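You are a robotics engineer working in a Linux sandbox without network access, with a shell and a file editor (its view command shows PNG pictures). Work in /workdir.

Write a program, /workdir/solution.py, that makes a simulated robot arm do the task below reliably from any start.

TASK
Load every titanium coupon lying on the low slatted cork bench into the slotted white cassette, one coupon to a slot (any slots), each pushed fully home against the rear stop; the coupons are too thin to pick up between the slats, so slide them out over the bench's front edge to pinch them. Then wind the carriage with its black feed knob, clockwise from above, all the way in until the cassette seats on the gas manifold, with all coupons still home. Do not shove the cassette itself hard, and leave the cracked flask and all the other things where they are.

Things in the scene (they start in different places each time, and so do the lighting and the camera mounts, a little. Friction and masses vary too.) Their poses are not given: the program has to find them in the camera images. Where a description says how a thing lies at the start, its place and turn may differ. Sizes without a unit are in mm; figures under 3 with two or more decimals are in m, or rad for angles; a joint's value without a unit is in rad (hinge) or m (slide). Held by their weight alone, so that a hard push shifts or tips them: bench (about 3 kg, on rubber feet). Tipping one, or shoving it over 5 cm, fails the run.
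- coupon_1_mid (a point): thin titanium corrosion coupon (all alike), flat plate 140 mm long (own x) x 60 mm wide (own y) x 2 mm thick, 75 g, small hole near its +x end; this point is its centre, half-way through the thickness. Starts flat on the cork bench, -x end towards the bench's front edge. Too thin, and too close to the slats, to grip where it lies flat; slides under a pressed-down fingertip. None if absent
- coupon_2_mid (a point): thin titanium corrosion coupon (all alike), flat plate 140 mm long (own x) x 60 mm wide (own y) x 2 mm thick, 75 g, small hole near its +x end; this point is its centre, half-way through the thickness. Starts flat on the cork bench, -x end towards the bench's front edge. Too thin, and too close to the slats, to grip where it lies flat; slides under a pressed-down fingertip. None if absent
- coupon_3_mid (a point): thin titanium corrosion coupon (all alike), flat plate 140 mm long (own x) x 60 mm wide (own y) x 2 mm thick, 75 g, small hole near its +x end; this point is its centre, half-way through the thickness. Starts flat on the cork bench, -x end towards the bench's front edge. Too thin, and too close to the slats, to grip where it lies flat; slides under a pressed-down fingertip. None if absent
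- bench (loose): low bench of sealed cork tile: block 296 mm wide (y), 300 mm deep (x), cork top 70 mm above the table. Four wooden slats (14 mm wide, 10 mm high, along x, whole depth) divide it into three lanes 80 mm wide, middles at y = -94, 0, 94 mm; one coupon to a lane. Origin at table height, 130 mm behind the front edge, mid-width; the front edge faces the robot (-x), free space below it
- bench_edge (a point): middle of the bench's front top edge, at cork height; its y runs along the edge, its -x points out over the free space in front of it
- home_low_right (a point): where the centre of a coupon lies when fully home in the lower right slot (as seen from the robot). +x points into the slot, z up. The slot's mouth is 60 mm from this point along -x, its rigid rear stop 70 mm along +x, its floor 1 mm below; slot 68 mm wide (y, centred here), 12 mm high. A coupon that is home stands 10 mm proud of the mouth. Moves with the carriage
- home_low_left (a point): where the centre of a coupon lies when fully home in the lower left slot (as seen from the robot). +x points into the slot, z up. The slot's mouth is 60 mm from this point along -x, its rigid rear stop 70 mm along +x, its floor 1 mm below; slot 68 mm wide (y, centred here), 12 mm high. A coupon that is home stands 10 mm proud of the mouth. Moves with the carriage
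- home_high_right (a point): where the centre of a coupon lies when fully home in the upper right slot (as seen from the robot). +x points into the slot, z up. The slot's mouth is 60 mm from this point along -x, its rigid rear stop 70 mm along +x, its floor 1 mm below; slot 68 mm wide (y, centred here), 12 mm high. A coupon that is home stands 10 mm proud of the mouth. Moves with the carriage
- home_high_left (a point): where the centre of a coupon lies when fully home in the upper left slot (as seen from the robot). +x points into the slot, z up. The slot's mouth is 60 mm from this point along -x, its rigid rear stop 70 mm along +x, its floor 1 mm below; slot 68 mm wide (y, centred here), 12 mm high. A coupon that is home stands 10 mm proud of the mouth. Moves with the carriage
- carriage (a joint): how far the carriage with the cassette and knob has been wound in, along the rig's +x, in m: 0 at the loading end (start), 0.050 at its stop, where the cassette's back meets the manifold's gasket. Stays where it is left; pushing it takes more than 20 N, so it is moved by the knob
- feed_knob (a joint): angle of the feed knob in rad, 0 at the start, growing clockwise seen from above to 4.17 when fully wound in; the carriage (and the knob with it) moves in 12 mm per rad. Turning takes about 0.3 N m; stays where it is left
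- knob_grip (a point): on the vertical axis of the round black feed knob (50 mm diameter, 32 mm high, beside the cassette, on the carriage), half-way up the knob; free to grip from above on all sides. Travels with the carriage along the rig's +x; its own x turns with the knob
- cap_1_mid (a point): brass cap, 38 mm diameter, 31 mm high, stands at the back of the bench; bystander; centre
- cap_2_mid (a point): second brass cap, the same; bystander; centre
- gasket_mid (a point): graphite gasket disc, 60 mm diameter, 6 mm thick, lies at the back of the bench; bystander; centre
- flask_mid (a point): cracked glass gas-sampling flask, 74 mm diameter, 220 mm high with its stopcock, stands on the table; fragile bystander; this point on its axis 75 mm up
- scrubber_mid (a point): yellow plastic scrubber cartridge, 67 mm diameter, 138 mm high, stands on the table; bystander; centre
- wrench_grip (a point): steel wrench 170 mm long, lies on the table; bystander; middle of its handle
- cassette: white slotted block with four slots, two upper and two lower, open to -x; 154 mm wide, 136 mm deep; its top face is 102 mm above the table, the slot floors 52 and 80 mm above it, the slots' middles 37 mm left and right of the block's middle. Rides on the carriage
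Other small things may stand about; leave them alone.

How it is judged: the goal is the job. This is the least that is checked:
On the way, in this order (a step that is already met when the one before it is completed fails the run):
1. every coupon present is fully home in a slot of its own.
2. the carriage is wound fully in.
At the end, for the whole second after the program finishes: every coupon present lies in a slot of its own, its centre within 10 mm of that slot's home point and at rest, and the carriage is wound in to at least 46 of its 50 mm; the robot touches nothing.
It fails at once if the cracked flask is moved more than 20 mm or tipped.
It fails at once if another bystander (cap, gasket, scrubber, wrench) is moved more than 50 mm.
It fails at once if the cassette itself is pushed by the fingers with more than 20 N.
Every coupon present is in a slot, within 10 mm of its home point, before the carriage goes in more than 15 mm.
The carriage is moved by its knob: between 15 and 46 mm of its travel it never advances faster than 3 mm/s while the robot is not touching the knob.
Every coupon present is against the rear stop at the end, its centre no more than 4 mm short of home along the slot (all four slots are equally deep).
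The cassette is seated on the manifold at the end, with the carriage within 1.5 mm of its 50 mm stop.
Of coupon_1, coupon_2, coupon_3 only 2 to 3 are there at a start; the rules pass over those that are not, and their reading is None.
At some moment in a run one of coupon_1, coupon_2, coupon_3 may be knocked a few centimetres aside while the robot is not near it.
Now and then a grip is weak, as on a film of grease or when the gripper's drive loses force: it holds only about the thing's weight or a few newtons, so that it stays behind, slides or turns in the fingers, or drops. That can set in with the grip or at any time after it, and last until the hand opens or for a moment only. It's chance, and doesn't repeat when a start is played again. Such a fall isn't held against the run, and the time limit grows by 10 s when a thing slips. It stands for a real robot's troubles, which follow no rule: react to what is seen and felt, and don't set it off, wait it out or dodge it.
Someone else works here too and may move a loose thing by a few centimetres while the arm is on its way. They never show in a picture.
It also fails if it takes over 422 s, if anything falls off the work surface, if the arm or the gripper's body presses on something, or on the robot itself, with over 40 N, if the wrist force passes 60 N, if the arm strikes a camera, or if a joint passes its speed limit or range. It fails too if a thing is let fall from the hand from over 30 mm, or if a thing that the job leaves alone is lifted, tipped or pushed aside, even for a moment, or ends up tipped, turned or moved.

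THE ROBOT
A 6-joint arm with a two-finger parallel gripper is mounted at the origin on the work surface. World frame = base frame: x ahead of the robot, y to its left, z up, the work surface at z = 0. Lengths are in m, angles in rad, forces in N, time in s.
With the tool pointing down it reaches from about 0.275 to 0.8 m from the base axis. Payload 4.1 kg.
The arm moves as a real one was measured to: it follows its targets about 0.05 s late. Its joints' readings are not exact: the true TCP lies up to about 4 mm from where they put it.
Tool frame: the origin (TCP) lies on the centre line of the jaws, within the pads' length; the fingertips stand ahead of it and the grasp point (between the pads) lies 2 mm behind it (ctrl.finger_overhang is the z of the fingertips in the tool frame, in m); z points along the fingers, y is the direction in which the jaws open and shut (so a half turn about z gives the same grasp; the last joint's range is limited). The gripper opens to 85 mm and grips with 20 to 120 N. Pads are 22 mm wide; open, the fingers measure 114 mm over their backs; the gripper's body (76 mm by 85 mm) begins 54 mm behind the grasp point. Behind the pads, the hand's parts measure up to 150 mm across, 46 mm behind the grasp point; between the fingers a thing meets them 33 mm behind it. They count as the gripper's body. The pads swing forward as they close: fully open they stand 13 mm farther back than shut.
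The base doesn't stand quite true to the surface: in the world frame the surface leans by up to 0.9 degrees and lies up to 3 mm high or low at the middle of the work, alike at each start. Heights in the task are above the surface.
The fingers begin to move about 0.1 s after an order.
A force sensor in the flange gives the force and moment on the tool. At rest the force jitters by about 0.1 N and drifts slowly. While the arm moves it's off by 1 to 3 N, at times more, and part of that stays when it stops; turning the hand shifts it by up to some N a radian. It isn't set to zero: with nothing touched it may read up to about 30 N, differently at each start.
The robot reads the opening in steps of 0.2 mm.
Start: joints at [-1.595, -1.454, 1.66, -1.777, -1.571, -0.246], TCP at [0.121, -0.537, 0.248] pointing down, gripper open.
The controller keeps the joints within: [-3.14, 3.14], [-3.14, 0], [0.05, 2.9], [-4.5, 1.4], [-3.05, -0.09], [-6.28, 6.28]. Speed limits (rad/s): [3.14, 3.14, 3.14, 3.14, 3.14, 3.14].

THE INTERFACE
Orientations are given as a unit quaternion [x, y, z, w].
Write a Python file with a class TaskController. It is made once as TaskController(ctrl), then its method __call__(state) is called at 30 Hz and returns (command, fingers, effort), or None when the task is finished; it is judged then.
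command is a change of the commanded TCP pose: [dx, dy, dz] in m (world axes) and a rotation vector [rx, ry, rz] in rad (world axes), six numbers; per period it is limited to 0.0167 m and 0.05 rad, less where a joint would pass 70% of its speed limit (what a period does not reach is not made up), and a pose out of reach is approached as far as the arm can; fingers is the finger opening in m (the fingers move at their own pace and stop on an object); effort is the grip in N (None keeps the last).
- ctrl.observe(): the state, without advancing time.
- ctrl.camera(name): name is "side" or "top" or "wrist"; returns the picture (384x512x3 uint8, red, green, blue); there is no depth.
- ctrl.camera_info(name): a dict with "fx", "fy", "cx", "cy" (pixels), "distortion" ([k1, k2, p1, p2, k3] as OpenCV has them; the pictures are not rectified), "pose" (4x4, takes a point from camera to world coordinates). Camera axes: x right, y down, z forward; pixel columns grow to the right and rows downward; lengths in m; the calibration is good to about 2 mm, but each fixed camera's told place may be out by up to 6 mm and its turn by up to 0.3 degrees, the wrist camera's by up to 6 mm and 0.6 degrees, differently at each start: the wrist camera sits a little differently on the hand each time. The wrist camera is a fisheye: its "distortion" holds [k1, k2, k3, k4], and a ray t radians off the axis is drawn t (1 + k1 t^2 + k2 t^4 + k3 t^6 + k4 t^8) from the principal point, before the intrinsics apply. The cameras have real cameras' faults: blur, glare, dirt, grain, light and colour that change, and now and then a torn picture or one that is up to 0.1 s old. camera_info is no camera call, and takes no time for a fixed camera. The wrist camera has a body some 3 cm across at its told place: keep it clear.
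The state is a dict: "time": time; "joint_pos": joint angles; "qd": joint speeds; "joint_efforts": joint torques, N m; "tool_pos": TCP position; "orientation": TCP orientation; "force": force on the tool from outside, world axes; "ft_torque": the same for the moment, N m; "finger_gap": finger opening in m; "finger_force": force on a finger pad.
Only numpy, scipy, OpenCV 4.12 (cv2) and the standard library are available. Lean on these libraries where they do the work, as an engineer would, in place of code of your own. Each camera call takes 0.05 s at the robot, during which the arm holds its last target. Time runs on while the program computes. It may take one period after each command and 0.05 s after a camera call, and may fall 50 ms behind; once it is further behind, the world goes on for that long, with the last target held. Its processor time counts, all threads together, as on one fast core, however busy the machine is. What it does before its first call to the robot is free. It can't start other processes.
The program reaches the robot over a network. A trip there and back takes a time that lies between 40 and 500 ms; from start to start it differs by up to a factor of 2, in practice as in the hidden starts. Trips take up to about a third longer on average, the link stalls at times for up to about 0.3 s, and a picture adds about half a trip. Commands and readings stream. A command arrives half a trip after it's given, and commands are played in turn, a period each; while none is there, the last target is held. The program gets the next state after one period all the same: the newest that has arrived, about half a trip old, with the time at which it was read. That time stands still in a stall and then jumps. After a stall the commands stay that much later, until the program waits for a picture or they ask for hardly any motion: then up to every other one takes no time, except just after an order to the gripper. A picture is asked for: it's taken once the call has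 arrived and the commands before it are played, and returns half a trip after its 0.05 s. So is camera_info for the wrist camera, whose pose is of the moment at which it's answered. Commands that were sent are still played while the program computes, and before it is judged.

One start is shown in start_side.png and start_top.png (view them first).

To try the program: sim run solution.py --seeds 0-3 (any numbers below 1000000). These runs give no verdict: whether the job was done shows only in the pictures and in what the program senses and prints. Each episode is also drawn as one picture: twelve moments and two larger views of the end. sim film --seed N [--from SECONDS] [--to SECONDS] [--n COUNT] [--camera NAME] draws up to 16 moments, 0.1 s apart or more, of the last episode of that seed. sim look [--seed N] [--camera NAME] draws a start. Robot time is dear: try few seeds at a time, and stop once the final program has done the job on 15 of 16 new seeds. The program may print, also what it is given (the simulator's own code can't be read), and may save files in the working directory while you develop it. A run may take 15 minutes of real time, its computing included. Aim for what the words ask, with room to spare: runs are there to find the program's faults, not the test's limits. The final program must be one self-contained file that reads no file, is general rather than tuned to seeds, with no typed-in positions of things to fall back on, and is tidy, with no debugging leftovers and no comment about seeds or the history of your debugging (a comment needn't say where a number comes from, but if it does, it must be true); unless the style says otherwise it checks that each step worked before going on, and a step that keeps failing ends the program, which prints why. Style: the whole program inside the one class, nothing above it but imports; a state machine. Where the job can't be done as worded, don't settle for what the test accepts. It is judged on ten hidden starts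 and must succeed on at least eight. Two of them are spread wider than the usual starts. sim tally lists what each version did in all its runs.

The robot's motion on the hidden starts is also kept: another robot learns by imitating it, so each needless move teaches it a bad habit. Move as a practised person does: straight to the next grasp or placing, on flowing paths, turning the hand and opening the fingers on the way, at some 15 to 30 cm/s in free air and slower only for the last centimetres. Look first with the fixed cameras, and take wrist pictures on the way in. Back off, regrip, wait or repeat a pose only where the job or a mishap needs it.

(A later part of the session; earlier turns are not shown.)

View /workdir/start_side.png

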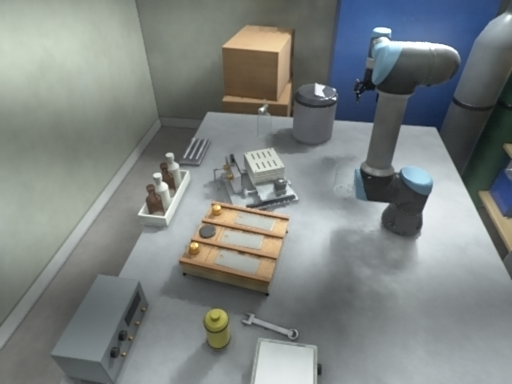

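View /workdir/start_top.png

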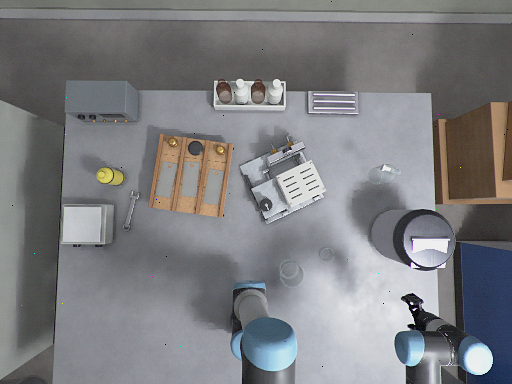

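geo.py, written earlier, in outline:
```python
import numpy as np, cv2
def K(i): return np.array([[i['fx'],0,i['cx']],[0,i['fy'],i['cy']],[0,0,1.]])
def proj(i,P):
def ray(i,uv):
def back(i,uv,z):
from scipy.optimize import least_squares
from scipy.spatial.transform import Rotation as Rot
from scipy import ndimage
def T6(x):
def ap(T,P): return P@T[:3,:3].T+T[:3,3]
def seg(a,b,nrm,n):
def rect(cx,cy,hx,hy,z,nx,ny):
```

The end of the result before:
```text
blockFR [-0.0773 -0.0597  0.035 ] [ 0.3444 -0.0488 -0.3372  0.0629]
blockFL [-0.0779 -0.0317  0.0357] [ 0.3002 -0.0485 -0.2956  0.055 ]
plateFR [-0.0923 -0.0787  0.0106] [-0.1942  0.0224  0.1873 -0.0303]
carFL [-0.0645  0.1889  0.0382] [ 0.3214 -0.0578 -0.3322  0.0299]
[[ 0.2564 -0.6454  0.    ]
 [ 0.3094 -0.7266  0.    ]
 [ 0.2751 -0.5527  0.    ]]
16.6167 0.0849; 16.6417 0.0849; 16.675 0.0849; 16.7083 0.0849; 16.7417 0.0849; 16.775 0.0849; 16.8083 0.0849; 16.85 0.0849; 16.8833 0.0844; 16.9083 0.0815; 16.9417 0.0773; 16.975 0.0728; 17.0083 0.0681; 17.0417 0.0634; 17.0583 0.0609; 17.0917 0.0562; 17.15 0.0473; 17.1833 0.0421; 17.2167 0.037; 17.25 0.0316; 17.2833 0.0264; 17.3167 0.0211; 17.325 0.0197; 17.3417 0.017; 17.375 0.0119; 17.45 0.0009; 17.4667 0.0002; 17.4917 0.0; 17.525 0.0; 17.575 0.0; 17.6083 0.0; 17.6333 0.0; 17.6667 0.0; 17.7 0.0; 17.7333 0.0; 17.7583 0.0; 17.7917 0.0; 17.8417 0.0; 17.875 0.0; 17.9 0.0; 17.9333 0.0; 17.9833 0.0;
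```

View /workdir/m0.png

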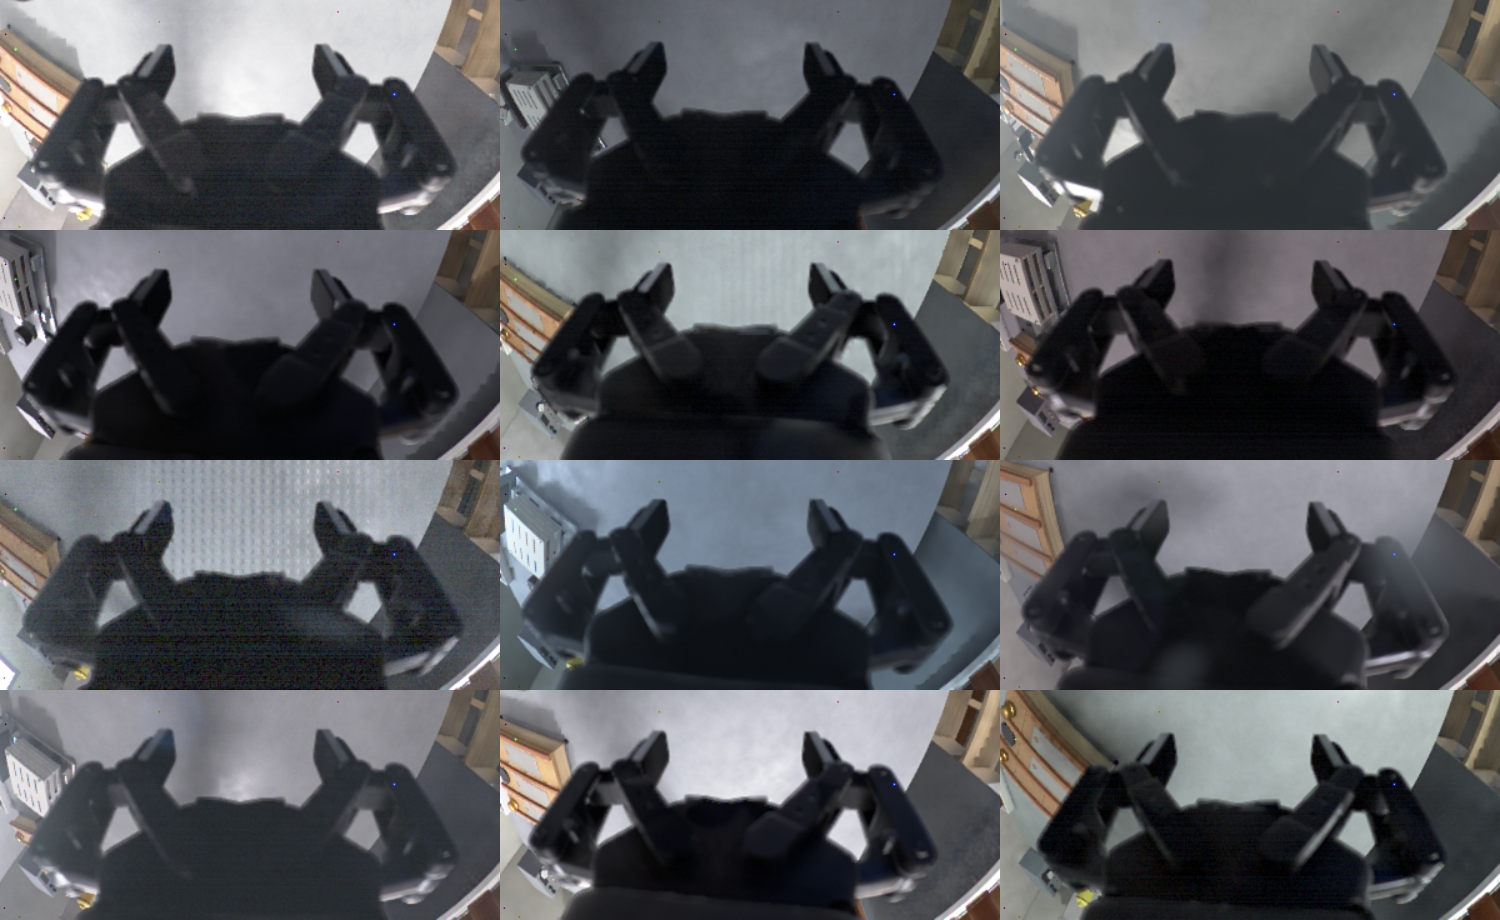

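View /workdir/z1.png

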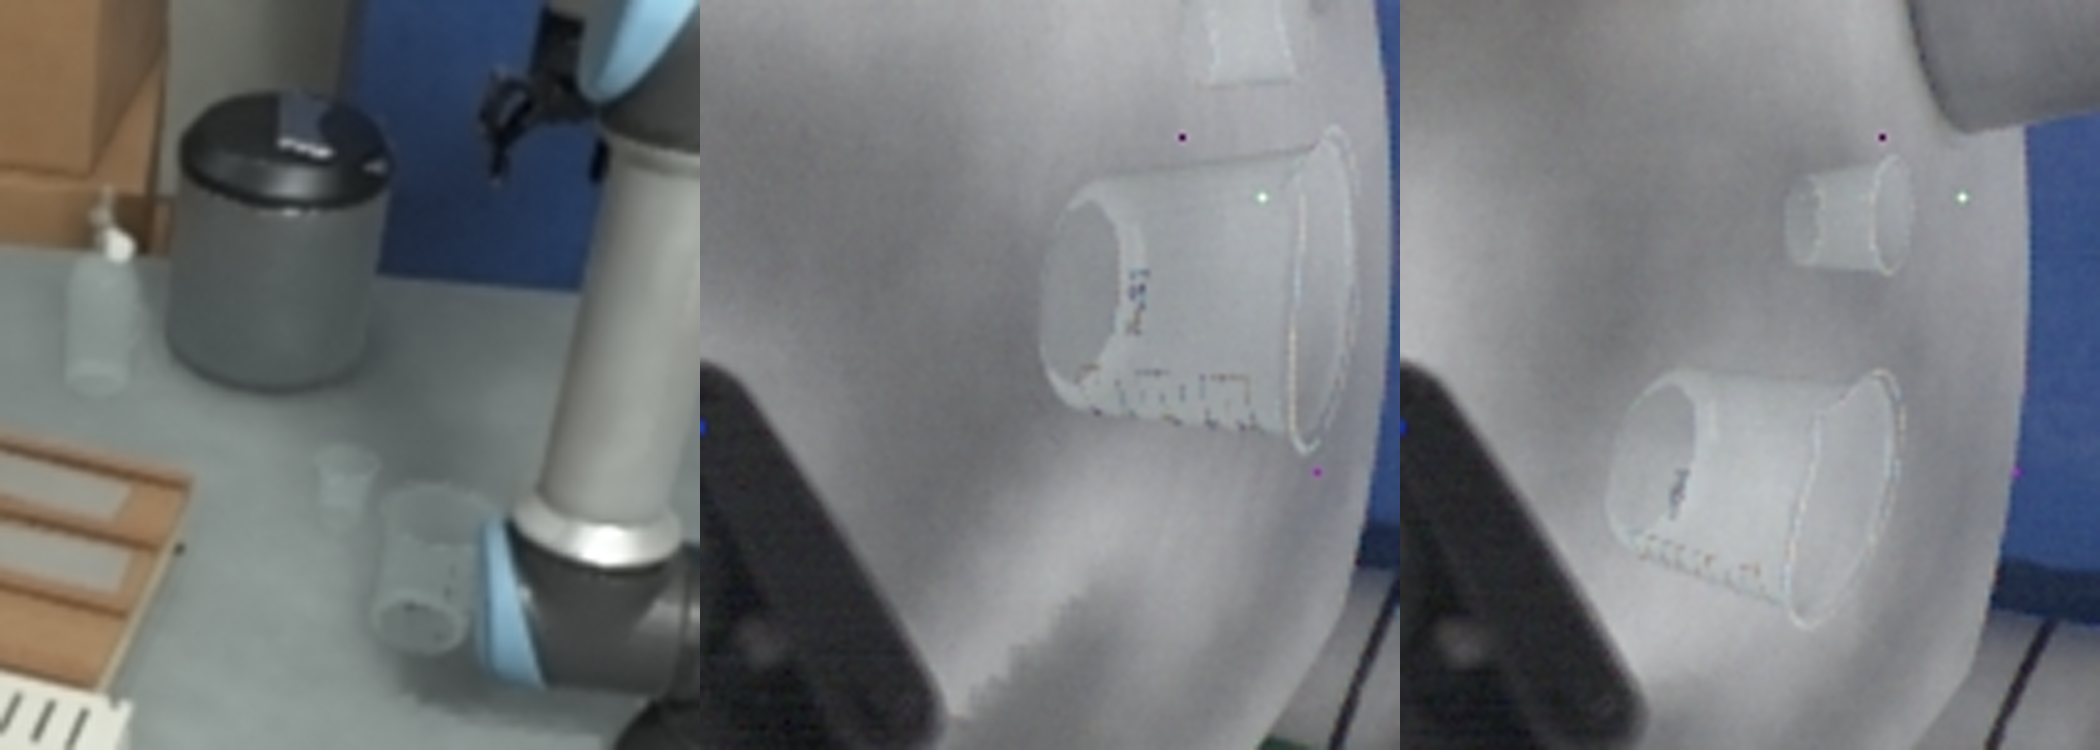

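```bash
cd /workdir; python3 - <<'E'
import pickle
from geo import *
log,pics=pickle.load(open('d/e1.pkl','rb'))
i=pics[1]['info']
for n,b,t in [('big',(344,193),(347,172.4)),('small',(329,171.6),(329.4,162.4)),('bin',(313.5,137),(317,98))]:
    p=back(i,[b],0)[0];zs=np.arange(0,.4,.002);z=zs[np.argmin([np.linalg.norm(proj(i,np.r_[p[:2],z][None])[0]-t) for z in zs])];print(n,p,z)
E
cat > solution.py <<'E'
import cv2
import numpy as np
from scipy import ndimage
from scipy.optimize import least_squares
from scipy.spatial.transform import Rotation


class TaskController:
    """Loads the coupons into the cassette and winds the carriage in.

    A state machine. Each state is a generator that yields one hand pose per
    control period and returns the name of the next state:

        survey -> (choose -> slide -> pinch -> carry -> insert -> push)*
               -> inspect -> wind -> done

    Poses are 4x4 matrices in the world frame. The frames are:
      bench     middle of the front top edge of the cork, x along the lanes
      cassette  middle of the front top edge, x into the slots
      coupon    its centre, x towards the end with the hole
    """

    DT = 1 / 30

    # The things, in m.
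    COUPON_HALF = (0.070, 0.030)
    BENCH_TOP, BENCH_DEPTH, BENCH_HALF_WIDTH = 0.070, 0.300, 0.148
    LANES = (-0.094, 0.0, 0.094)
    SLATS = (-0.141, -0.047, 0.047, 0.141)
    CASSETTE_TOP = 0.102
    VENTS = [(0.030 + 0.025 * i, y) for i in range(4) for y in (-0.037, 0.037)]
    VENT_HALF = (0.0026, 0.0227)
    LOW_FLOOR, HIGH_FLOOR = -0.050, -0.022
    SLOT_Y, PROUD = 0.037, 0.010
    KNOB = (0.050, 0.160, 0.0)
    FEED, FULL_TURN = 0.012, 4.17

    # The hand and how it is used.
    PAD_HALF = 0.011
    TILT = np.radians(25)       # leaning back lets the camera see into the slots
    FAST, NEAR = 0.27, 0.12     # m/s in free air and close to things
    OVERHANG = 0.046            # of a coupon, over the bench's edge
    GRIP_INSET = 0.013          # from the coupon's end to the middle of the pads
    GRIP_DEPTH = 0.011          # from the fingertips to the coupon
    INSERT_DEPTH = 0.094
    MAX_TRIES = 4

    def __init__(self, ctrl):
        cv2.setNumThreads(1)
        self.ctrl = ctrl
        self.now = None         # newest robot state
        self.hand = None        # commanded TCP pose
        self.fingers, self.effort = 0.085, 60.0
        self.state, self.running = "survey", None
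        self.tries = {}
        self.lens = self.mount = None
        self.bench = self.cassette = None
        self.coupons = []       # poses of those on the bench
        self.coupon = None      # pose of the one being worked on
        self.held = None        # its pose in the tool frame
        self.slot = None        # (y, floor) of the slot it goes to
        self.loaded = []
        self.total = 0
        self.touch_offset = None

    def __call__(self, state):
        self.now = state
        if self.hand is None:
            self.hand = self.measured()
        while self.state != "done":
            if self.running is None:
                self.running = getattr(self, self.state)()
            try:
                target = next(self.running)
            except StopIteration as finished:
                self.state, self.running = finished.value, None
                continue
            command = self.difference(target, self.hand)
            self.hand = target
            return command, self.fingers, self.effort
        return None

    # ------------------------------------------------------------------ poses

    @staticmethod
    def frame(x=0.0, y=0.0, z=0.0, yaw=0.0, pitch=0.0, roll=0.0):
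        cy, sy, cp, sp, cr, sr = (f(a) for a in (yaw, pitch, roll) for f in (np.cos, np.sin))
        return np.array([[cy * cp, cy * sp * sr - sy * cr, cy * sp * cr + sy * sr, x],
                         [sy * cp, sy * sp * sr + cy * cr, sy * sp * cr - cy * sr, y],
                         [-sp, cp * sr, cp * cr, z],
                         [0.0, 0.0, 0.0, 1.0]])

    @staticmethod
    def apply(pose, points):
        return np.asarray(points) @ pose[:3, :3].T + pose[:3, 3]

    @staticmethod
    def yaw(pose):
        return np.arctan2(pose[1, 0], pose[0, 0])

    @staticmethod
    def relative(pose, base):
        return np.linalg.inv(base) @ pose

    @staticmethod
    def difference(pose, base):
        """Shift and rotation vector, in world axes, from base to pose."""
        turn = Rotation.from_matrix(pose[:3, :3] @ base[:3, :3].T)
        return np.r_[pose[:3, 3] - base[:3, 3], turn.as_rotvec()]

    @staticmethod
    def moved(pose, step):
        """The pose after a shift and an optional rotation vector in world axes."""
        result = pose.copy()
        result[:3, 3] += step[:3]
        if len(step) == 6:
            result[:3, :3] = Rotation.from_rotvec(step[3:]).as_matrix() @ pose[:3, :3]
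        return result

    def measured(self):
        pose = np.eye(4)
        pose[:3, :3] = Rotation.from_quat(self.now["orientation"]).as_matrix()
        pose[:3, 3] = self.now["tool_pos"]
        return pose

    def tool(self, base, x, y, z, tilt=TILT, at=(0.0, 0.0, 0.0)):
        """Hand pose, leaning back by tilt, with tool point `at` on (x, y, z) of base."""
        return base @ self.frame(x, y, z, 0.0, -tilt, np.pi) @ self.frame(*np.negative(at))

    def tip(self, gap):
        """Tool z of the fingertips, which swing back as the fingers open."""
        return self.ctrl.finger_overhang - 0.057 * (0.995 - np.sqrt(1 - (gap / 0.114 - 0.103) ** 2))

    # ----------------------------------------------------------------- vision

    def look(self, camera):
        """Takes a picture; returns it as a view: calibration, pose and channels."""
        image = self.ctrl.camera(camera).astype(np.float32)
        self.now = self.ctrl.observe()
        if camera == "wrist":
            view = dict(self.lens, pose=self.measured() @ self.mount)
        else:
            view = dict(self.ctrl.camera_info(camera))
        view["grey"] = image.mean(axis=2)
        red, green = image[..., 0], image[..., 1]
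        view["cork"] = 255 * (red - green) / (red + green + 20)
        view["clear"] = np.ones(red.shape, np.float32)
        if camera == "wrist":
            view["clear"] = self.not_hand(view)
        return view

    def not_hand(self, view):
        """Mask of the wrist picture that is 0 where the hand is in the way."""
        inner = self.now["finger_gap"] / 2 - 0.001
        tip = self.tip(self.now["finger_gap"])
        boxes = [((-0.038, 0.038), (-0.043, 0.043), (-0.090, -0.056))]
        for side in (-1, 1):
            boxes.append(((-0.012, 0.012), (side * inner, side * (inner + 0.017)), (tip - 0.045, tip + 0.001)))
            boxes.append(((-0.020, 0.020), (side * inner, side * (inner / 3 + 0.055)), (-0.085, tip - 0.040)))
        mask = np.ones(view["grey"].shape, np.float32)
        for box in boxes:
            points = np.stack(np.meshgrid(*(np.linspace(a, b, 4) for a, b in box)), -1).reshape(-1, 3)
            pixels = self.project(view, self.apply(self.measured(), points))
            cv2.fillConvexPoly(mask, cv2.convexHull(pixels.round().astype(np.int32)), 0.0)
        return cv2.erode(mask, np.ones((5, 5), np.uint8))

    @staticmethod
    def project(view, points):
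        local = (points - view["pose"][:3, 3]) @ view["pose"][:3, :3]
        x, y, z = np.moveaxis(local, -1, 0)
        k = view["distortion"]
        if len(k) == 4:
            radius = np.hypot(x, y) + 1e-12
            angle = np.arctan2(radius, z)
            scale = angle * np.polyval([*k[::-1], 1.0], angle ** 2) / radius
            u, v = x * scale, y * scale
        else:
            x, y = x / z, y / z
            r2 = x * x + y * y
            scale = np.polyval([k[4], k[1], k[0], 1.0], r2)
            u = x * scale + 2 * k[2] * x * y + k[3] * (r2 + 2 * x * x)
            v = y * scale + 2 * k[3] * x * y + k[2] * (r2 + 2 * y * y)
        return np.stack([view["fx"] * u + view["cx"], view["fy"] * v + view["cy"]], -1)

    def plan_view(self, view, channel, plane, x_range, y_range, step):
        """A channel redrawn on the xy plane of a pose; returns it, its mask and the grid."""
        x, y = np.meshgrid(np.arange(*x_range, step), np.arange(*y_range, step), indexing="ij")
        pixels = self.project(view, self.apply(plane, np.dstack([x, y, 0 * x]))).astype(np.float32)
        image = cv2.remap(view[channel], pixels, None, cv2.INTER_LINEAR, borderMode=cv2.BORDER_REPLICATE)
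        return image, cv2.remap(view["clear"], pixels, None, cv2.INTER_LINEAR), x, y

    @staticmethod
    def match(image, pattern, radius, step, turns):
        """Best correlation, and its turn, of pattern(x, y) centred on each cell of a plan view."""
        half = int(radius / step)
        x, y = np.mgrid[-half:half + 1, -half:half + 1].astype(np.float32) * step
        scores = []
        for turn in turns:
            c, s = np.cos(turn), np.sin(turn)
            kernel = cv2.blur(pattern(c * x + s * y, c * y - s * x).astype(np.float32), (2, 2))
            scores.append(cv2.filter2D(image, -1, kernel, borderType=cv2.BORDER_CONSTANT))
        return np.max(scores, axis=0), turns[np.argmax(scores, axis=0)]

    @staticmethod
    def box(x, y, half_x, half_y):
        return (np.abs(x) <= half_x) & (np.abs(y) <= half_y)

    @staticmethod
    def contrast(inside, around):
        """Pattern whose response is the mean inside less the mean around."""
        around = around & ~inside
        return inside / inside.sum() - around / around.sum()

    @staticmethod
    def edge(start, end, brighter, count):
        """Samples along a model edge; rows hold point, tangent and the brighter side."""
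        start, end = np.array(start, float), np.array(end, float)
        points = start + np.linspace(0.12, 0.88, count)[:, None] * (end - start)
        tangent = (end - start) / np.linalg.norm(end - start)
        return np.hstack([points, np.tile(np.r_[tangent, brighter], (count, 1))])

    def outline(self, x, y, z, half, counts):
        """Edges of a level rectangle that is darker than its surroundings."""
        a, b = half
        return np.vstack(
            [self.edge((x - a, y + s * b, z), (x + a, y + s * b, z), (0, s, 0), counts[0]) for s in (-1, 1)]
            + [self.edge((x + s * a, y - b, z), (x + s * a, y + b, z), (s, 0, 0), counts[1]) for s in (-1, 1)])

    def find_edges(self, view, channel, pose, edges, reach):
        """Nearest picture edges: pixels, normals, strengths, and which are in view."""
        points = self.apply(pose, edges[:, :3])
        pixels = self.project(view, points)
        along = self.project(view, points + 1e-3 * edges[:, 3:6] @ pose[:3, :3].T) - pixels
        brighter = self.project(view, points + 1e-3 * edges[:, 6:] @ pose[:3, :3].T) - pixels
        along /= np.linalg.norm(along, axis=1, keepdims=True)
        normal = along[:, ::-1] * (1, -1)
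        normal *= np.sign((normal * brighter).sum(axis=1, keepdims=True))
        offsets = np.arange(-reach - 1, reach + 1.01, 0.25)
        line = pixels[:, None] + offsets[:, None] * normal[:, None]
        profile = np.mean([cv2.remap(view[channel], (line + k * along[:, None]).astype(np.float32), None,
                                     cv2.INTER_LINEAR, borderMode=cv2.BORDER_REPLICATE) for k in (-1, 0, 1)], axis=0)
        slope = 4 * ndimage.gaussian_filter1d(profile, 3, axis=1, order=1, mode="nearest")
        rows, peak = np.arange(len(edges)), slope[:, 4:-4].argmax(axis=1) + 4
        before, strength, after = (slope[rows, peak + k] for k in (-1, 0, 1))
        shift = offsets[peak] + 0.25 * np.clip(0.5 * (before - after) / (before - 2 * strength + after - 1e-6), -1, 1)
        visible = cv2.remap(view["clear"], pixels[None].astype(np.float32), None, cv2.INTER_NEAREST)[0] > 0.5
        return pixels + shift[:, None] * normal, normal, strength, visible

    def fit(self, view, channel, guess, edges, spread, reaches):
        """Refines a pose on picture edges. spread is how far the guess may be out in
        x, y, z, yaw, pitch and roll. Returns the pose and the share of edges that agree."""
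        spread = np.array(spread)
        free = spread > 0

        def pose_at(values):
            change = np.zeros(6)
            change[free] = values * spread[free]
            return guess @ self.frame(*change)

        def misfit(values):
            return ((self.project(view, self.apply(pose_at(values), edges[used, :3])) - found[used])
                    * normal[used]).sum(axis=1)

        values = np.zeros(free.sum())
        for reach in reaches:
            found, normal, strength, visible = self.find_edges(view, channel, pose_at(values), edges, reach)
            if visible.sum() < 8:
                return guess, 0.0
            used = visible & (strength > max(1.0, 0.25 * np.median(strength[visible])))
            scale = 0.2 * reach
            values = least_squares(lambda v: np.r_[misfit(v) / scale, 0.6 * v], values,
                                   loss="cauchy", max_nfev=8, ftol=1e-3).x
        return pose_at(values), (np.abs(misfit(values)) < 1.0).sum() / visible.sum()

    def calibrate_wrist(self):
        """Corrects the wrist camera's told place by where it sees the open fingertips."""
        self.lens = self.ctrl.camera_info("wrist")
        self.mount = self.relative(self.lens["pose"], self.measured())
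        view = self.look("wrist")
        view["clear"][:] = 1
        a, tip = self.PAD_HALF, self.tip(self.now["finger_gap"])
        edges = []
        for side in (-1, 1):
            y = side * self.now["finger_gap"] / 2
            edges += [self.edge((-a, y, tip), (a, y, tip), (0, -side, 0), 10),
                      self.edge((-a, y, tip), (-a, y, tip - 0.030), (0, -side, 0), 8),
                      self.edge((a, y, tip), (a, y + side * 0.006, tip), (1, 0, 0), 6)]
        edges = np.vstack(edges)
        shifts = [self.frame(x, y) for x in (-0.005, 0, 0.005) for y in (-0.005, 0, 0.005)]
        start = max(shifts, key=lambda shift: np.sqrt(np.maximum(
            self.find_edges(view, "grey", self.measured() @ shift, edges, 4)[2], 0)).sum())
        seen, quality = self.fit(view, "grey", self.measured() @ start, edges,
                                 (0.006, 0.006, 0.006, 0.005, 0, 0), (6, 4, 2, 2))
        self.mount = self.relative(view["pose"], seen)
        return quality > 0.6

    def corkiness(self, view, plane, x_range, y_range, step):
        """Plan view that is +1 on cork and wood, -1 on grey things and 0 where hidden."""
        image, clear, x, y = self.plan_view(view, "cork", plane, x_range, y_range, step)
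        image = cv2.GaussianBlur(image, (0, 0), 0.003 / step)
        grey, cork = np.percentile(image[clear > 0.5], (20, 96))
        return np.clip(4 * ((image - grey) / max(cork - grey, 5) - 0.4), -1, 1).astype(np.float32) * clear, x, y

    def find_bench(self, view):
        """Updates the bench's pose, searching near the last one if there is one."""
        depth, half = self.BENCH_DEPTH, self.BENCH_HALF_WIDTH

        def pattern(x, y):
            wood = self.box(x, y, depth / 2, half) & (np.abs(np.abs(np.abs(y) - 0.094) - 0.047) < 0.010)
            block = self.box(x, y, depth / 2, half)
            return (0.25 * wood / wood.sum() + 0.25 * block / block.sum()
                    - 0.5 * (ring := self.box(x, y, depth / 2 + 0.03, half + 0.03) & ~block) / ring.sum())

        if self.bench is None:
            plane, area, turn = self.frame(z=self.BENCH_TOP), ((0.2, 1.0), (-0.7, 0.7)), 56
        else:
            plane, area, turn = self.bench, ((-0.09, 0.39), (-0.24, 0.24)), 12
        image, x, y = self.corkiness(view, plane @ self.frame(z=0.007), *area, 0.006)
        score, turns = self.match(image, pattern, 0.255, 0.006, np.radians(np.arange(-turn, turn + 1, 4)))
        best = np.unravel_index(score.argmax(), score.shape)
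        guess = plane @ self.frame(x[best], y[best], 0, turns[best]) @ self.frame(-depth / 2)
        edges = [self.edge((0, s * half, 0.01), (depth, s * half, 0.01), (0, -s, 0), 24) for s in (-1, 1)]
        for lane in self.LANES:
            edges += [self.edge((0, lane - 0.035, 0), (0, lane + 0.035, 0), (1, 0, 0), 8),
                      self.edge((depth, lane - 0.035, 0), (depth, lane + 0.035, 0), (-1, 0, 0), 4)]
        spread = (0.01, 0.01, 0, 0.05, 0, 0) if self.bench is None else (0.01, 0.01, 0.004, 0.05, 0.002, 0.002)
        pose, quality = self.fit(view, "cork", guess, np.vstack(edges), spread, (7, 4, 2) if self.bench is not None else (3, 2, 2))
        self.note("bench", pose, score[best], quality)
        if score[best] < 0.3 or quality < 0.4:
            return False
        self.bench = pose
        return True

    def find_coupons(self, view):
        """Updates the list of coupons that lie on the bench."""
        a, b = self.COUPON_HALF
        step, plane = 0.003, self.bench @ self.frame(z=0.001)
        image, x, y = self.corkiness(view, plane, (-0.06, 0.33), (-0.18, 0.18), step)
        image *= (x > 0) & (x < 0.24) & (np.abs(y) < self.BENCH_HALF_WIDTH)

        def pattern(x, y):
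            inside = self.box(x, y, a, b)
            around = self.box(x, y, a + 0.012, b + 0.012) & ~inside
            return 0.4 * around / around.sum() - 0.6 * inside / inside.sum()

        score, turns = self.match(image, pattern, 0.093, step, np.radians(np.arange(-24, 25, 4)))
        score[(x < 0) | (x > 0.19)] = 0
        self.coupons = []
        while score.max() > 0.3:
            best = np.unravel_index(score.argmax(), score.shape)
            guess = plane @ self.frame(x[best], y[best], 0, turns[best])
            pose, quality = self.fit(view, "cork", guess, self.coupon_edges(guess), (0.01, 0.005, 0, 0.05, 0, 0), (5, 3, 2))
            self.note("coupon", self.relative(pose, self.bench), score[best], quality)
            if quality > 0.4:
                self.coupons.append(pose)
            score[np.abs(y - y[best]) < 0.055] = 0

    def coupon_edges(self, pose):
        """The edges of a coupon that have cork beside them."""
        edges = self.outline(0, 0, 0.001, self.COUPON_HALF, (20, 12))
        return edges[self.apply(self.relative(pose, self.bench), edges[:, :3])[:, 0] > 0.006]

    def find_cassette(self, view):
        """Updates the cassette's pose from the eight dark vents in its top."""
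        middle = np.mean(self.VENTS, axis=0)[0]

        def pattern(x, y):
            vents = np.any([self.box(x + middle - u, y - v, *self.VENT_HALF) for u, v in self.VENTS], axis=0)
            return self.contrast(vents, self.box(x, y, 0.058, 0.070))

        first = self.cassette is None
        if first:
            plane, area, turn = self.frame(z=self.CASSETTE_TOP), ((0.3, 0.9), (-0.55, 0.55)), 57
        else:
            plane, area, turn = self.cassette, ((-0.04, 0.18), (-0.11, 0.11)), 3
        image, clear, x, y = self.plan_view(view, "grey", plane, *area, 0.0025)
        closed = cv2.morphologyEx(image, cv2.MORPH_CLOSE, np.ones((7, 7), np.uint8))
        darkness = np.minimum(1 - image / (closed + 1), 0.3) * clear
        score, turns = self.match(darkness, pattern, 0.092, 0.0025, np.radians(np.arange(-turn, turn + 1, 3)))
        best = np.unravel_index(score.argmax(), score.shape)
        guess = plane @ self.frame(x[best], y[best], 0, turns[best]) @ self.frame(-middle)
        edges = np.vstack([self.outline(u, v, 0, self.VENT_HALF, (2, 6)) for u, v in self.VENTS])
        spread = (0.005, 0.005, 0, 0.03, 0, 0) if first else (0.01, 0.01, 0.006, 0.03, 0.008, 0.008)
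        pose, quality = self.fit(view, "grey", guess, edges, spread, (2, 2) if first else (4, 3, 2, 2))
        self.note("cassette", pose, score[best], quality)
        if score[best] < 0.04 or quality < 0.6:
            return False
        self.cassette = pose
        return True

    def note(self, *a):
        pass
E
cat > t1.py <<'E'
import solution, time, sys
from geo import *
np.set_printoptions(precision=4,suppress=True,linewidth=170)
import pickle
log,pics=pickle.load(open('d/e1.pkl','rb'))
class C:
    finger_overhang=.017
    def camera(s,n): return s.im[n]
    def observe(s): return pics[2]['st']
    def camera_info(s,n): return TOP if n=='top' else pics[2]['info']
tiles=[]
for sd in range(64):
    c=C();c.im={'top':cv2.imread(f'looks/top_{sd}.png')[...,::-1]}
    t=solution.TaskController(c);t.now=c.observe();out=[]
    t.note=lambda n,p,s,q: out.append(f'{n[:3]} {p[0,3]:.3f} {p[1,3]:.3f} {np.degrees(t.yaw(p)):.0f} [{s:.2f} {q:.2f}]')
    t0=time.process_time();v=t.look('top');t.find_bench(v);t1=time.process_time();t.find_coupons(v);t2=time.process_time();t.find_cassette(v);t3=time.process_time()
    d=np.linalg.norm(t.apply(t.cassette,[[-.145,y,0] for y in(-.037,.037)])[:,None,:2]-[[.29,-.305],[.235,-.155]],axis=2).min(0)
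    print(sd,*out,d)
    im=cv2.resize(c.im['top'][...,::-1],None,fx=2,fy=2)
    for T,P in [(t.bench,[(0,-.148,.01),(.3,-.148,.01),(.3,.148,.01),(0,.148,.01)]),(t.cassette,[(0,-.077,0),(.136,-.077,0),(.136,.077,0),(0,.077,0)]),(t.cassette,[(.05+.025*np.cos(a),.16+.025*np.sin(a),0) for a in np.arange(0,6.3,.5)])]+[(q,[(-.07,-.03,0),(.07,-.03,0),(.07,.03,0),(-.07,.03,0)]) for q in t.coupons]:
        cv2.polylines(im,[((proj(TOP,ap(T,np.array(P)))*2+.5)*16).astype('i4')],True,(255,0,0),1,cv2.LINE_AA,4)
    tiles.append(im[220:600,250:750])
    if sd<12:
        c.im['wrist']=cv2.imread(f'looks/wrist_{sd}.png')[...,::-1];ok=t.calibrate_wrist();print('   mount',ok,t.mount[:3,3],Rot.from_matrix(t.mount[:3,:3]).as_rotvec())
print(t1-t0,t2-t1,t3-t2)
for k in range(4):cv2.imwrite(f'm{k}.png',np.vstack([np.hstack(tiles[k*16+i*4:k*16+i*4+4]) for i in range(4)]))
E
OMP_NUM_THREADS=1 python3 t1.py
```

```text
big [ 0.20859895 -0.17336859  0.        ] 0.108
small [ 0.27121567 -0.3190639   0.        ] 0.05
bin [ 0.35010006 -0.6190405   0.        ] 0.22
0 ben 0.453 -0.101 -12 [0.79 1.00] cou 0.117 -0.096 -4 [0.84 1.00] cou 0.087 0.002 3 [0.84 1.00] cas 0.463 0.160 -11 [0.21 1.00] [0.4559 0.3153]
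   mount True [ 0.0753  0.0042 -0.1233] [-0.2207 -0.2221  1.5633]
1 ben 0.371 0.254 1 [0.82 0.86] cou 0.130 -0.001 -3 [0.86 1.00] cou 0.086 0.095 -2 [0.85 1.00] cas 0.492 -0.184 22 [0.21 1.00] [0.0879 0.1191]
   mount True [ 0.0745  0.0099 -0.1242] [-0.2208 -0.2219  1.5617]
2 ben 0.467 -0.124 -6 [0.71 0.61] cou 0.123 0.092 1 [0.85 0.97] cou 0.129 -0.093 1 [0.83 0.97] cou 0.125 -0.001 5 [0.83 0.94] cas 0.569 0.171 -4 [0.22 1.00] [0.468  0.3525]
   mount True [ 0.0767  0.0045 -0.1266] [-0.2214 -0.2208  1.5538]
3 ben 0.421 0.252 -2 [0.76 0.85] cou 0.091 0.092 -0 [0.85 1.00] cou 0.118 0.003 -2 [0.85 1.00] cou 0.122 -0.089 -4 [0.85 1.00] cas 0.573 -0.314 -2 [0.23 1.00] [0.1429 0.2271]
   mount True [ 0.0717  0.0059 -0.1227] [-0.2207 -0.222   1.5628]
4 ben 0.473 -0.114 -10 [0.79 0.57] cou 0.116 0.098 -1 [0.83 1.00] cou 0.139 -0.091 2 [0.83 1.00] cou 0.130 0.007 4 [0.81 1.00] cas 0.478 0.159 9 [0.22 1.00] [0.408  0.2757]
   mount True [ 0.0708  0.006  -0.1297] [-0.2206 -0.2221  1.5636]
5 ben 0.461 0.117 3 [0.82 1.00] cou 0.114 -0.092 0 [0.87 1.00] cou 0.145 0.095 -0 [0.86 1.00] cas 0.521 -0.297 10 [0.22 1.00] [0.0845 0.1887]
   mount True [ 0.0679  0.0039 -0.1279] [-0.2214 -0.2209  1.5546]
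6 ben 0.522 -0.068 -7 [0.74 0.98] cou 0.143 0.003 -4 [0.83 0.98] cou 0.092 0.088 -4 [0.82 1.00] cas 0.511 0.250 -14 [0.22 1.00] [0.5574 0.4221]
   mount True [ 0.0722  0.0035 -0.1213] [-0.2214 -0.2208  1.5539]
7 ben 0.442 0.200 -24 [0.82 1.00] cou 0.113 0.092 -2 [0.86 1.00] cou 0.133 -0.091 -2 [0.85 0.97] cas 0.490 -0.232 -20 [0.23 1.00] [0.1018 0.1232]
   mount True [ 0.0723  0.0078 -0.124 ] [-0.2205 -0.2223  1.565 ]
8 ben 0.494 -0.237 4 [0.79 0.82] cou 0.113 0.091 -2 [0.83 1.00] cou 0.096 0.004 -2 [0.83 1.00] cou 0.119 -0.090 3 [0.83 1.00] cas 0.489 0.164 -0 [0.23 1.00] [0.4364 0.3033]
   mount True [ 0.0735  0.0069 -0.1243] [-0.2218 -0.2202  1.5498]
9 ben 0.525 0.196 19 [0.66 0.86] cou 0.128 -0.095 -1 [0.82 1.00] cou 0.137 0.004 -0 [0.78 0.91] cou 0.112 0.091 -3 [0.76 1.00] cas 0.502 -0.176 -11 [0.21 1.00] [0.1356 0.1213]
   mount True [ 0.0723  0.0033 -0.1242] [-0.221  -0.2216  1.5596]
10 ben 0.480 -0.155 2 [0.77 0.60] cou 0.140 0.098 0 [0.86 1.00] cou 0.128 0.006 -3 [0.85 1.00] cou 0.127 -0.091 -2 [0.85 1.00] cas 0.533 0.162 29 [0.22 1.00] [0.3882 0.2855]
   mount True [ 0.0756  0.0096 -0.1279] [-0.2209 -0.2217  1.5607]
11 ben 0.414 -0.184 -30 [0.81 0.57] cou 0.100 -0.000 2 [0.80 1.00] cou 0.114 -0.086 4 [0.80 1.00] cas 0.450 0.186 10 [0.21 1.00] [0.4296 0.2898]
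   mount True [ 0.0768  0.0034 -0.1269] [-0.2214 -0.2207  1.5536]
12 ben 0.500 0.227 -6 [0.81 1.00] cou 0.101 -0.001 -0 [0.84 1.00] cou 0.137 0.090 -3 [0.83 1.00] cas 0.461 -0.259 2 [0.23 1.00] [0.0276 0.1076]
13 ben 0.460 0.271 -15 [0.77 0.89] cou 0.142 0.091 -3 [0.81 1.00] cou 0.109 0.004 1 [0.80 1.00] cas 0.578 -0.294 13 [0.21 1.00] [0.1392 0.2368]
14 ben 0.526 0.241 30 [0.71 0.98] cou 0.121 0.095 2 [0.87 1.00] cou 0.131 -0.001 -2 [0.87 1.00] cou 0.126 -0.090 -0 [0.87 1.00] cas 0.502 -0.142 -6 [0.23 1.00] [0.1558 0.1189]
15 ben 0.486 -0.257 7 [0.78 0.86] cou 0.142 0.094 0 [0.85 1.00] cou 0.140 -0.004 -1 [0.85 1.00] cou 0.097 -0.091 -2 [0.84 1.00] cas 0.593 0.147 23 [0.22 1.00] [0.4055 0.3194]
16 ben 0.413 0.098 4 [0.81 0.57] cou 0.093 -0.089 4 [0.78 0.97] cou 0.131 0.091 -3 [0.78 1.00] cas 0.463 -0.297 -17 [0.22 1.00] [0.0281 0.1188]
17 ben 0.435 -0.213 -3 [0.81 1.00] cou 0.144 0.003 0 [0.85 1.00] cou 0.085 0.091 -3 [0.85 1.00] cas 0.562 0.115 19 [0.22 1.00] [0.3674 0.2751]
18 ben 0.474 0.188 -21 [0.79 0.63] cou 0.136 0.002 2 [0.84 1.00] cou 0.091 0.088 4 [0.84 1.00] cou 0.123 -0.092 -3 [0.82 1.00] cas 0.565 -0.242 -26 [0.20 0.98] [0.1584 0.1918]
19 ben 0.455 0.256 -20 [0.83 0.89] cou 0.110 -0.091 -4 [0.84 1.00] cou 0.120 0.002 -1 [0.84 1.00] cas 0.440 -0.152 -17 [0.23 1.00] [0.1612 0.0567]
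20 ben 0.365 0.288 -0 [0.75 1.00] cou 0.084 -0.094 -0 [0.86 1.00] cou 0.089 -0.003 3 [0.86 1.00] cou 0.112 0.096 -2 [0.85 1.00] cas 0.569 -0.258 -4 [0.22 1.00] [0.1333 0.2001]
21 ben 0.363 -0.236 7 [0.78 0.99] cou 0.096 -0.088 -1 [0.86 1.00] cou 0.125 0.091 4 [0.85 1.00] cou 0.097 0.004 -3 [0.84 1.00] cas 0.481 0.128 2 [0.23 1.00] [0.3943 0.2624]
22 ben 0.393 0.149 -12 [0.81 1.00] cou 0.105 -0.002 -1 [0.85 1.00] cou 0.091 -0.095 -1 [0.71 1.00] cas 0.589 -0.288 3 [0.24 1.00] [0.1583 0.2315]
23 ben 0.418 -0.245 10 [0.78 0.57] cou 0.111 0.001 0 [0.85 0.98] cou 0.112 0.093 -4 [0.84 1.00] cou 0.124 -0.087 -5 [0.83 0.95] cas 0.619 0.119 9 [0.23 1.00] [0.4123 0.3273]
24 ben 0.405 0.264 -4 [0.80 1.00] cou 0.134 0.096 5 [0.86 0.94] cou 0.105 -0.093 1 [0.85 1.00] cas 0.481 -0.213 -16 [0.22 1.00] [0.1062 0.1098]
25 ben 0.514 -0.100 -10 [0.75 0.58] cou 0.130 -0.000 1 [0.84 1.00] cou 0.131 -0.091 -1 [0.83 1.00] cou 0.097 0.096 -1 [0.81 1.00] cas 0.527 0.168 22 [0.21 1.00] [0.4007 0.2898]
26 ben 0.481 -0.157 15 [0.77 0.57] cou 0.114 0.001 0 [0.86 1.00] cou 0.094 0.095 4 [0.85 1.00] cou 0.133 -0.089 -3 [0.84 1.00] cas 0.546 0.189 -4 [0.22 1.00] [0.4796 0.3567]
27 ben 0.493 0.227 18 [0.75 1.00] cou 0.101 -0.089 1 [0.87 1.00] cou 0.142 0.093 3 [0.86 1.00] cou 0.140 -0.001 2 [0.85 1.00] cas 0.508 -0.296 16 [0.22 1.00] [0.0686 0.1904]
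28 ben 0.387 -0.225 14 [0.81 0.58] cou 0.130 0.093 3 [0.83 1.00] cou 0.115 -0.089 -3 [0.83 1.00] cas 0.602 0.160 18 [0.22 1.00] [0.4269 0.3359]
29 ben 0.532 -0.204 -10 [0.78 0.99] cou 0.112 -0.098 4 [0.87 1.00] cou 0.138 0.002 3 [0.86 1.00] cas 0.493 0.133 -15 [0.22 1.00] [0.4443 0.3105]
30 ben 0.428 -0.257 -8 [0.80 1.00] cou 0.109 -0.001 1 [0.85 1.00] cou 0.130 -0.094 -3 [0.85 0.95] cou 0.121 0.091 4 [0.84 1.00] cas 0.460 0.196 -10 [0.23 1.00] [0.4896 0.3475]
31 ben 0.443 0.238 2 [0.65 0.85] cou 0.102 -0.097 3 [0.83 0.98] cou 0.101 0.094 2 [0.82 0.95] cou 0.096 -0.001 -2 [0.80 1.00] cas 0.506 -0.294 7 [0.21 0.99] [0.074  0.1723]
32 ben 0.554 0.141 7 [0.74 1.00] cou 0.094 -0.098 1 [0.86 1.00] cou 0.140 -0.001 -1 [0.84 1.00] cou 0.113 0.092 1 [0.82 1.00] cas 0.535 -0.293 11 [0.22 1.00] [0.0977 0.198 ]
33 ben 0.459 0.096 1 [0.75 0.99] cou 0.086 -0.094 -1 [0.87 1.00] cou 0.116 0.092 -3 [0.85 1.00] cas 0.476 -0.311 -28 [0.23 1.00] [0.0492 0.1406]
34 ben 0.399 -0.180 -13 [0.80 0.57] cou 0.092 -0.089 -4 [0.86 0.97] cou 0.095 0.006 3 [0.85 1.00] cas 0.487 0.171 -7 [0.22 1.00] [0.4601 0.3244]
35 ben 0.433 0.239 5 [0.79 1.00] cou 0.139 0.098 4 [0.85 1.00] cou 0.107 -0.003 -3 [0.84 1.00] cas 0.479 -0.320 -14 [0.23 1.00] [0.0423 0.1463]
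36 ben 0.535 -0.095 -2 [0.77 1.00] cou 0.094 0.091 1 [0.84 1.00] cou 0.114 -0.096 4 [0.83 1.00] cou 0.141 -0.003 -2 [0.82 1.00] cas 0.541 0.257 -3 [0.24 1.00] [0.5424 0.4142]
37 ben 0.348 0.237 -7 [0.77 1.00] cou 0.128 -0.097 -0 [0.86 1.00] cou 0.093 0.003 -2 [0.84 1.00] cou 0.092 0.098 -2 [0.83 1.00] cas 0.542 -0.357 7 [0.23 1.00] [0.1085 0.2424]
38 ben 0.397 -0.302 5 [0.78 0.98] cou 0.124 -0.002 -1 [0.86 1.00] cou 0.113 0.088 2 [0.85 1.00] cou 0.109 -0.096 -0 [0.85 0.98] cas 0.597 -0.022 4 [0.22 1.00] [0.2883 0.2365]
39 ben 0.500 0.150 9 [0.82 0.62] cou 0.098 -0.005 1 [0.67 1.00] cou 0.141 -0.092 3 [0.66 1.00] cas 0.547 -0.246 -20 [0.22 1.00] [0.1313 0.1803]
40 ben 0.449 0.171 -30 [0.82 0.57] cou 0.129 -0.091 -3 [0.83 1.00] cou 0.086 -0.005 -2 [0.82 1.00] cas 0.488 -0.368 12 [0.23 1.00] [0.0741 0.2305]
41 ben 0.545 -0.254 -15 [0.75 0.99] cou 0.090 -0.091 -2 [0.85 1.00] cou 0.112 0.001 4 [0.84 1.00] cou 0.123 0.096 -1 [0.77 1.00] cas 0.563 0.080 15 [0.22 1.00] [0.3429 0.2554]
42 ben 0.527 -0.136 5 [0.80 1.00] cou 0.134 -0.001 0 [0.87 1.00] cou 0.112 0.091 1 [0.86 1.00] cas 0.619 0.152 3 [0.24 1.00] [0.4527 0.3564]
43 ben 0.459 -0.248 18 [0.74 1.00] cou 0.143 -0.092 -0 [0.86 1.00] cou 0.112 0.098 -2 [0.86 1.00] cou 0.102 -0.001 -2 [0.85 1.00] cas 0.608 0.185 21 [0.24 1.00] [0.4477 0.3564]
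44 ben 0.401 -0.175 4 [0.80 0.65] cou 0.121 0.098 4 [0.82 1.00] cou 0.137 -0.090 -3 [0.80 1.00] cou 0.139 0.004 2 [0.79 1.00] cas 0.603 0.117 6 [0.22 1.00] [0.4083 0.3166]
45 ben 0.429 -0.184 13 [0.82 1.00] cou 0.125 0.095 2 [0.85 1.00] cou 0.137 -0.092 -4 [0.84 1.00] cas 0.515 0.198 2 [0.20 1.00] [0.4686 0.34  ]
46 ben 0.536 -0.201 4 [0.77 0.90] cou 0.091 -0.092 -3 [0.87 1.00] cou 0.088 0.004 -5 [0.86 1.00] cou 0.129 0.097 2 [0.86 1.00] cas 0.560 0.057 24 [0.22 1.00] [0.3103 0.2397]
47 ben 0.534 -0.183 1 [0.77 1.00] cou 0.129 -0.090 1 [0.87 1.00] cou 0.096 0.097 1 [0.86 1.00] cas 0.524 0.170 12 [0.22 1.00] [0.4208 0.3017]
48 ben 0.509 -0.172 32 [0.76 0.99] cou 0.128 -0.091 -4 [0.87 1.00] cou 0.098 0.090 -0 [0.86 1.00] cou 0.108 -0.003 2 [0.85 1.00] cas 0.567 0.206 16 [0.23 1.00] [0.4595 0.3497]
49 ben 0.548 -0.165 15 [0.81 1.00] cou 0.094 -0.090 3 [0.84 1.00] cou 0.128 0.004 -4 [0.84 1.00] cas 0.492 0.181 -5 [0.23 1.00] [0.4661 0.3315]
50 ben 0.452 -0.165 7 [0.76 1.00] cou 0.093 -0.004 1 [0.85 1.00] cou 0.101 0.098 -1 [0.85 1.00] cou 0.139 -0.099 -1 [0.85 1.00] cas 0.515 0.217 10 [0.24 1.00] [0.4699 0.3428]
51 ben 0.541 0.104 -12 [0.77 0.99] cou 0.114 0.095 -3 [0.86 1.00] cou 0.129 -0.002 -2 [0.86 1.00] cou 0.109 -0.089 2 [0.86 1.00] cas 0.521 -0.264 -12 [0.23 1.00] [0.0888 0.1578]
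52 ben 0.400 0.141 -1 [0.77 0.98] cou 0.109 -0.091 -0 [0.85 1.00] cou 0.089 0.003 -0 [0.85 1.00] cou 0.141 0.096 -3 [0.83 1.00] cas 0.560 -0.308 2 [0.22 1.00] [0.1273 0.2165]
53 ben 0.439 0.274 10 [0.78 0.93] cou 0.127 -0.096 -1 [0.85 1.00] cou 0.123 -0.001 4 [0.85 1.00] cas 0.553 -0.302 1 [0.22 1.00] [0.1236 0.2061]
54 ben 0.530 0.123 4 [0.78 1.00] cou 0.095 0.002 3 [0.85 1.00] cou 0.141 -0.096 2 [0.85 1.00] cou 0.141 0.093 -3 [0.84 1.00] cas 0.528 -0.323 9 [0.23 1.00] [0.0891 0.2105]
55 ben 0.390 0.239 4 [0.81 0.64] cou 0.114 -0.089 -0 [0.86 1.00] cou 0.113 0.089 -4 [0.84 1.00] cas 0.594 -0.259 27 [0.22 1.00] [0.1584 0.2534]
56 ben 0.445 -0.286 2 [0.75 0.69] cou 0.087 0.005 -1 [0.85 1.00] cou 0.099 0.090 3 [0.85 1.00] cou 0.095 -0.092 -2 [0.84 1.00] cas 0.563 0.162 15 [0.20 1.00] [0.4177 0.313 ]
57 ben 0.499 -0.225 -20 [0.78 1.00] cou 0.105 0.091 4 [0.86 1.00] cou 0.143 0.001 -4 [0.86 1.00] cou 0.101 -0.092 -1 [0.85 1.00] cas 0.545 0.188 -13 [0.23 1.00] [0.4996 0.3745]
58 ben 0.385 0.215 18 [0.79 0.57] cou 0.136 -0.088 0 [0.86 1.00] cou 0.138 0.096 4 [0.85 1.00] cas 0.455 -0.211 13 [0.23 1.00] [0.0411 0.0873]
59 ben 0.465 0.184 -10 [0.78 1.00] cou 0.116 0.004 -2 [0.85 1.00] cou 0.142 0.095 -3 [0.84 1.00] cas 0.473 -0.323 -6 [0.23 1.00] [0.0521 0.1512]
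60 ben 0.532 0.143 -26 [0.81 0.75] cou 0.103 0.092 1 [0.78 1.00] cou 0.130 -0.001 1 [0.75 1.00] cou 0.096 -0.095 -2 [0.74 1.00] cas 0.460 -0.271 -18 [0.23 1.00] [0.048  0.1053]
61 ben 0.483 0.137 16 [0.81 1.00] cou 0.126 0.095 0 [0.84 1.00] cou 0.124 -0.002 -4 [0.84 1.00] cou 0.135 -0.097 4 [0.83 0.98] cas 0.428 -0.232 -26 [0.23 1.00] [0.1045 0.0656]
62 ben 0.497 0.148 -8 [0.83 0.64] cou 0.109 -0.091 3 [0.85 1.00] cou 0.098 0.093 -2 [0.84 1.00] cas 0.457 -0.239 -13 [0.21 1.00] [0.0665 0.0911]
63 ben 0.519 0.094 -1 [0.71 0.94] cou 0.109 -0.001 -0 [0.85 1.00] cou 0.090 -0.092 -1 [0.84 1.00] cou 0.147 0.095 -3 [0.82 1.00] cas 0.488 -0.278 -25 [0.22 1.00] [0.0753 0.1406]
0.2901225820000093 0.13274754199998995 0.8276873350000074
```

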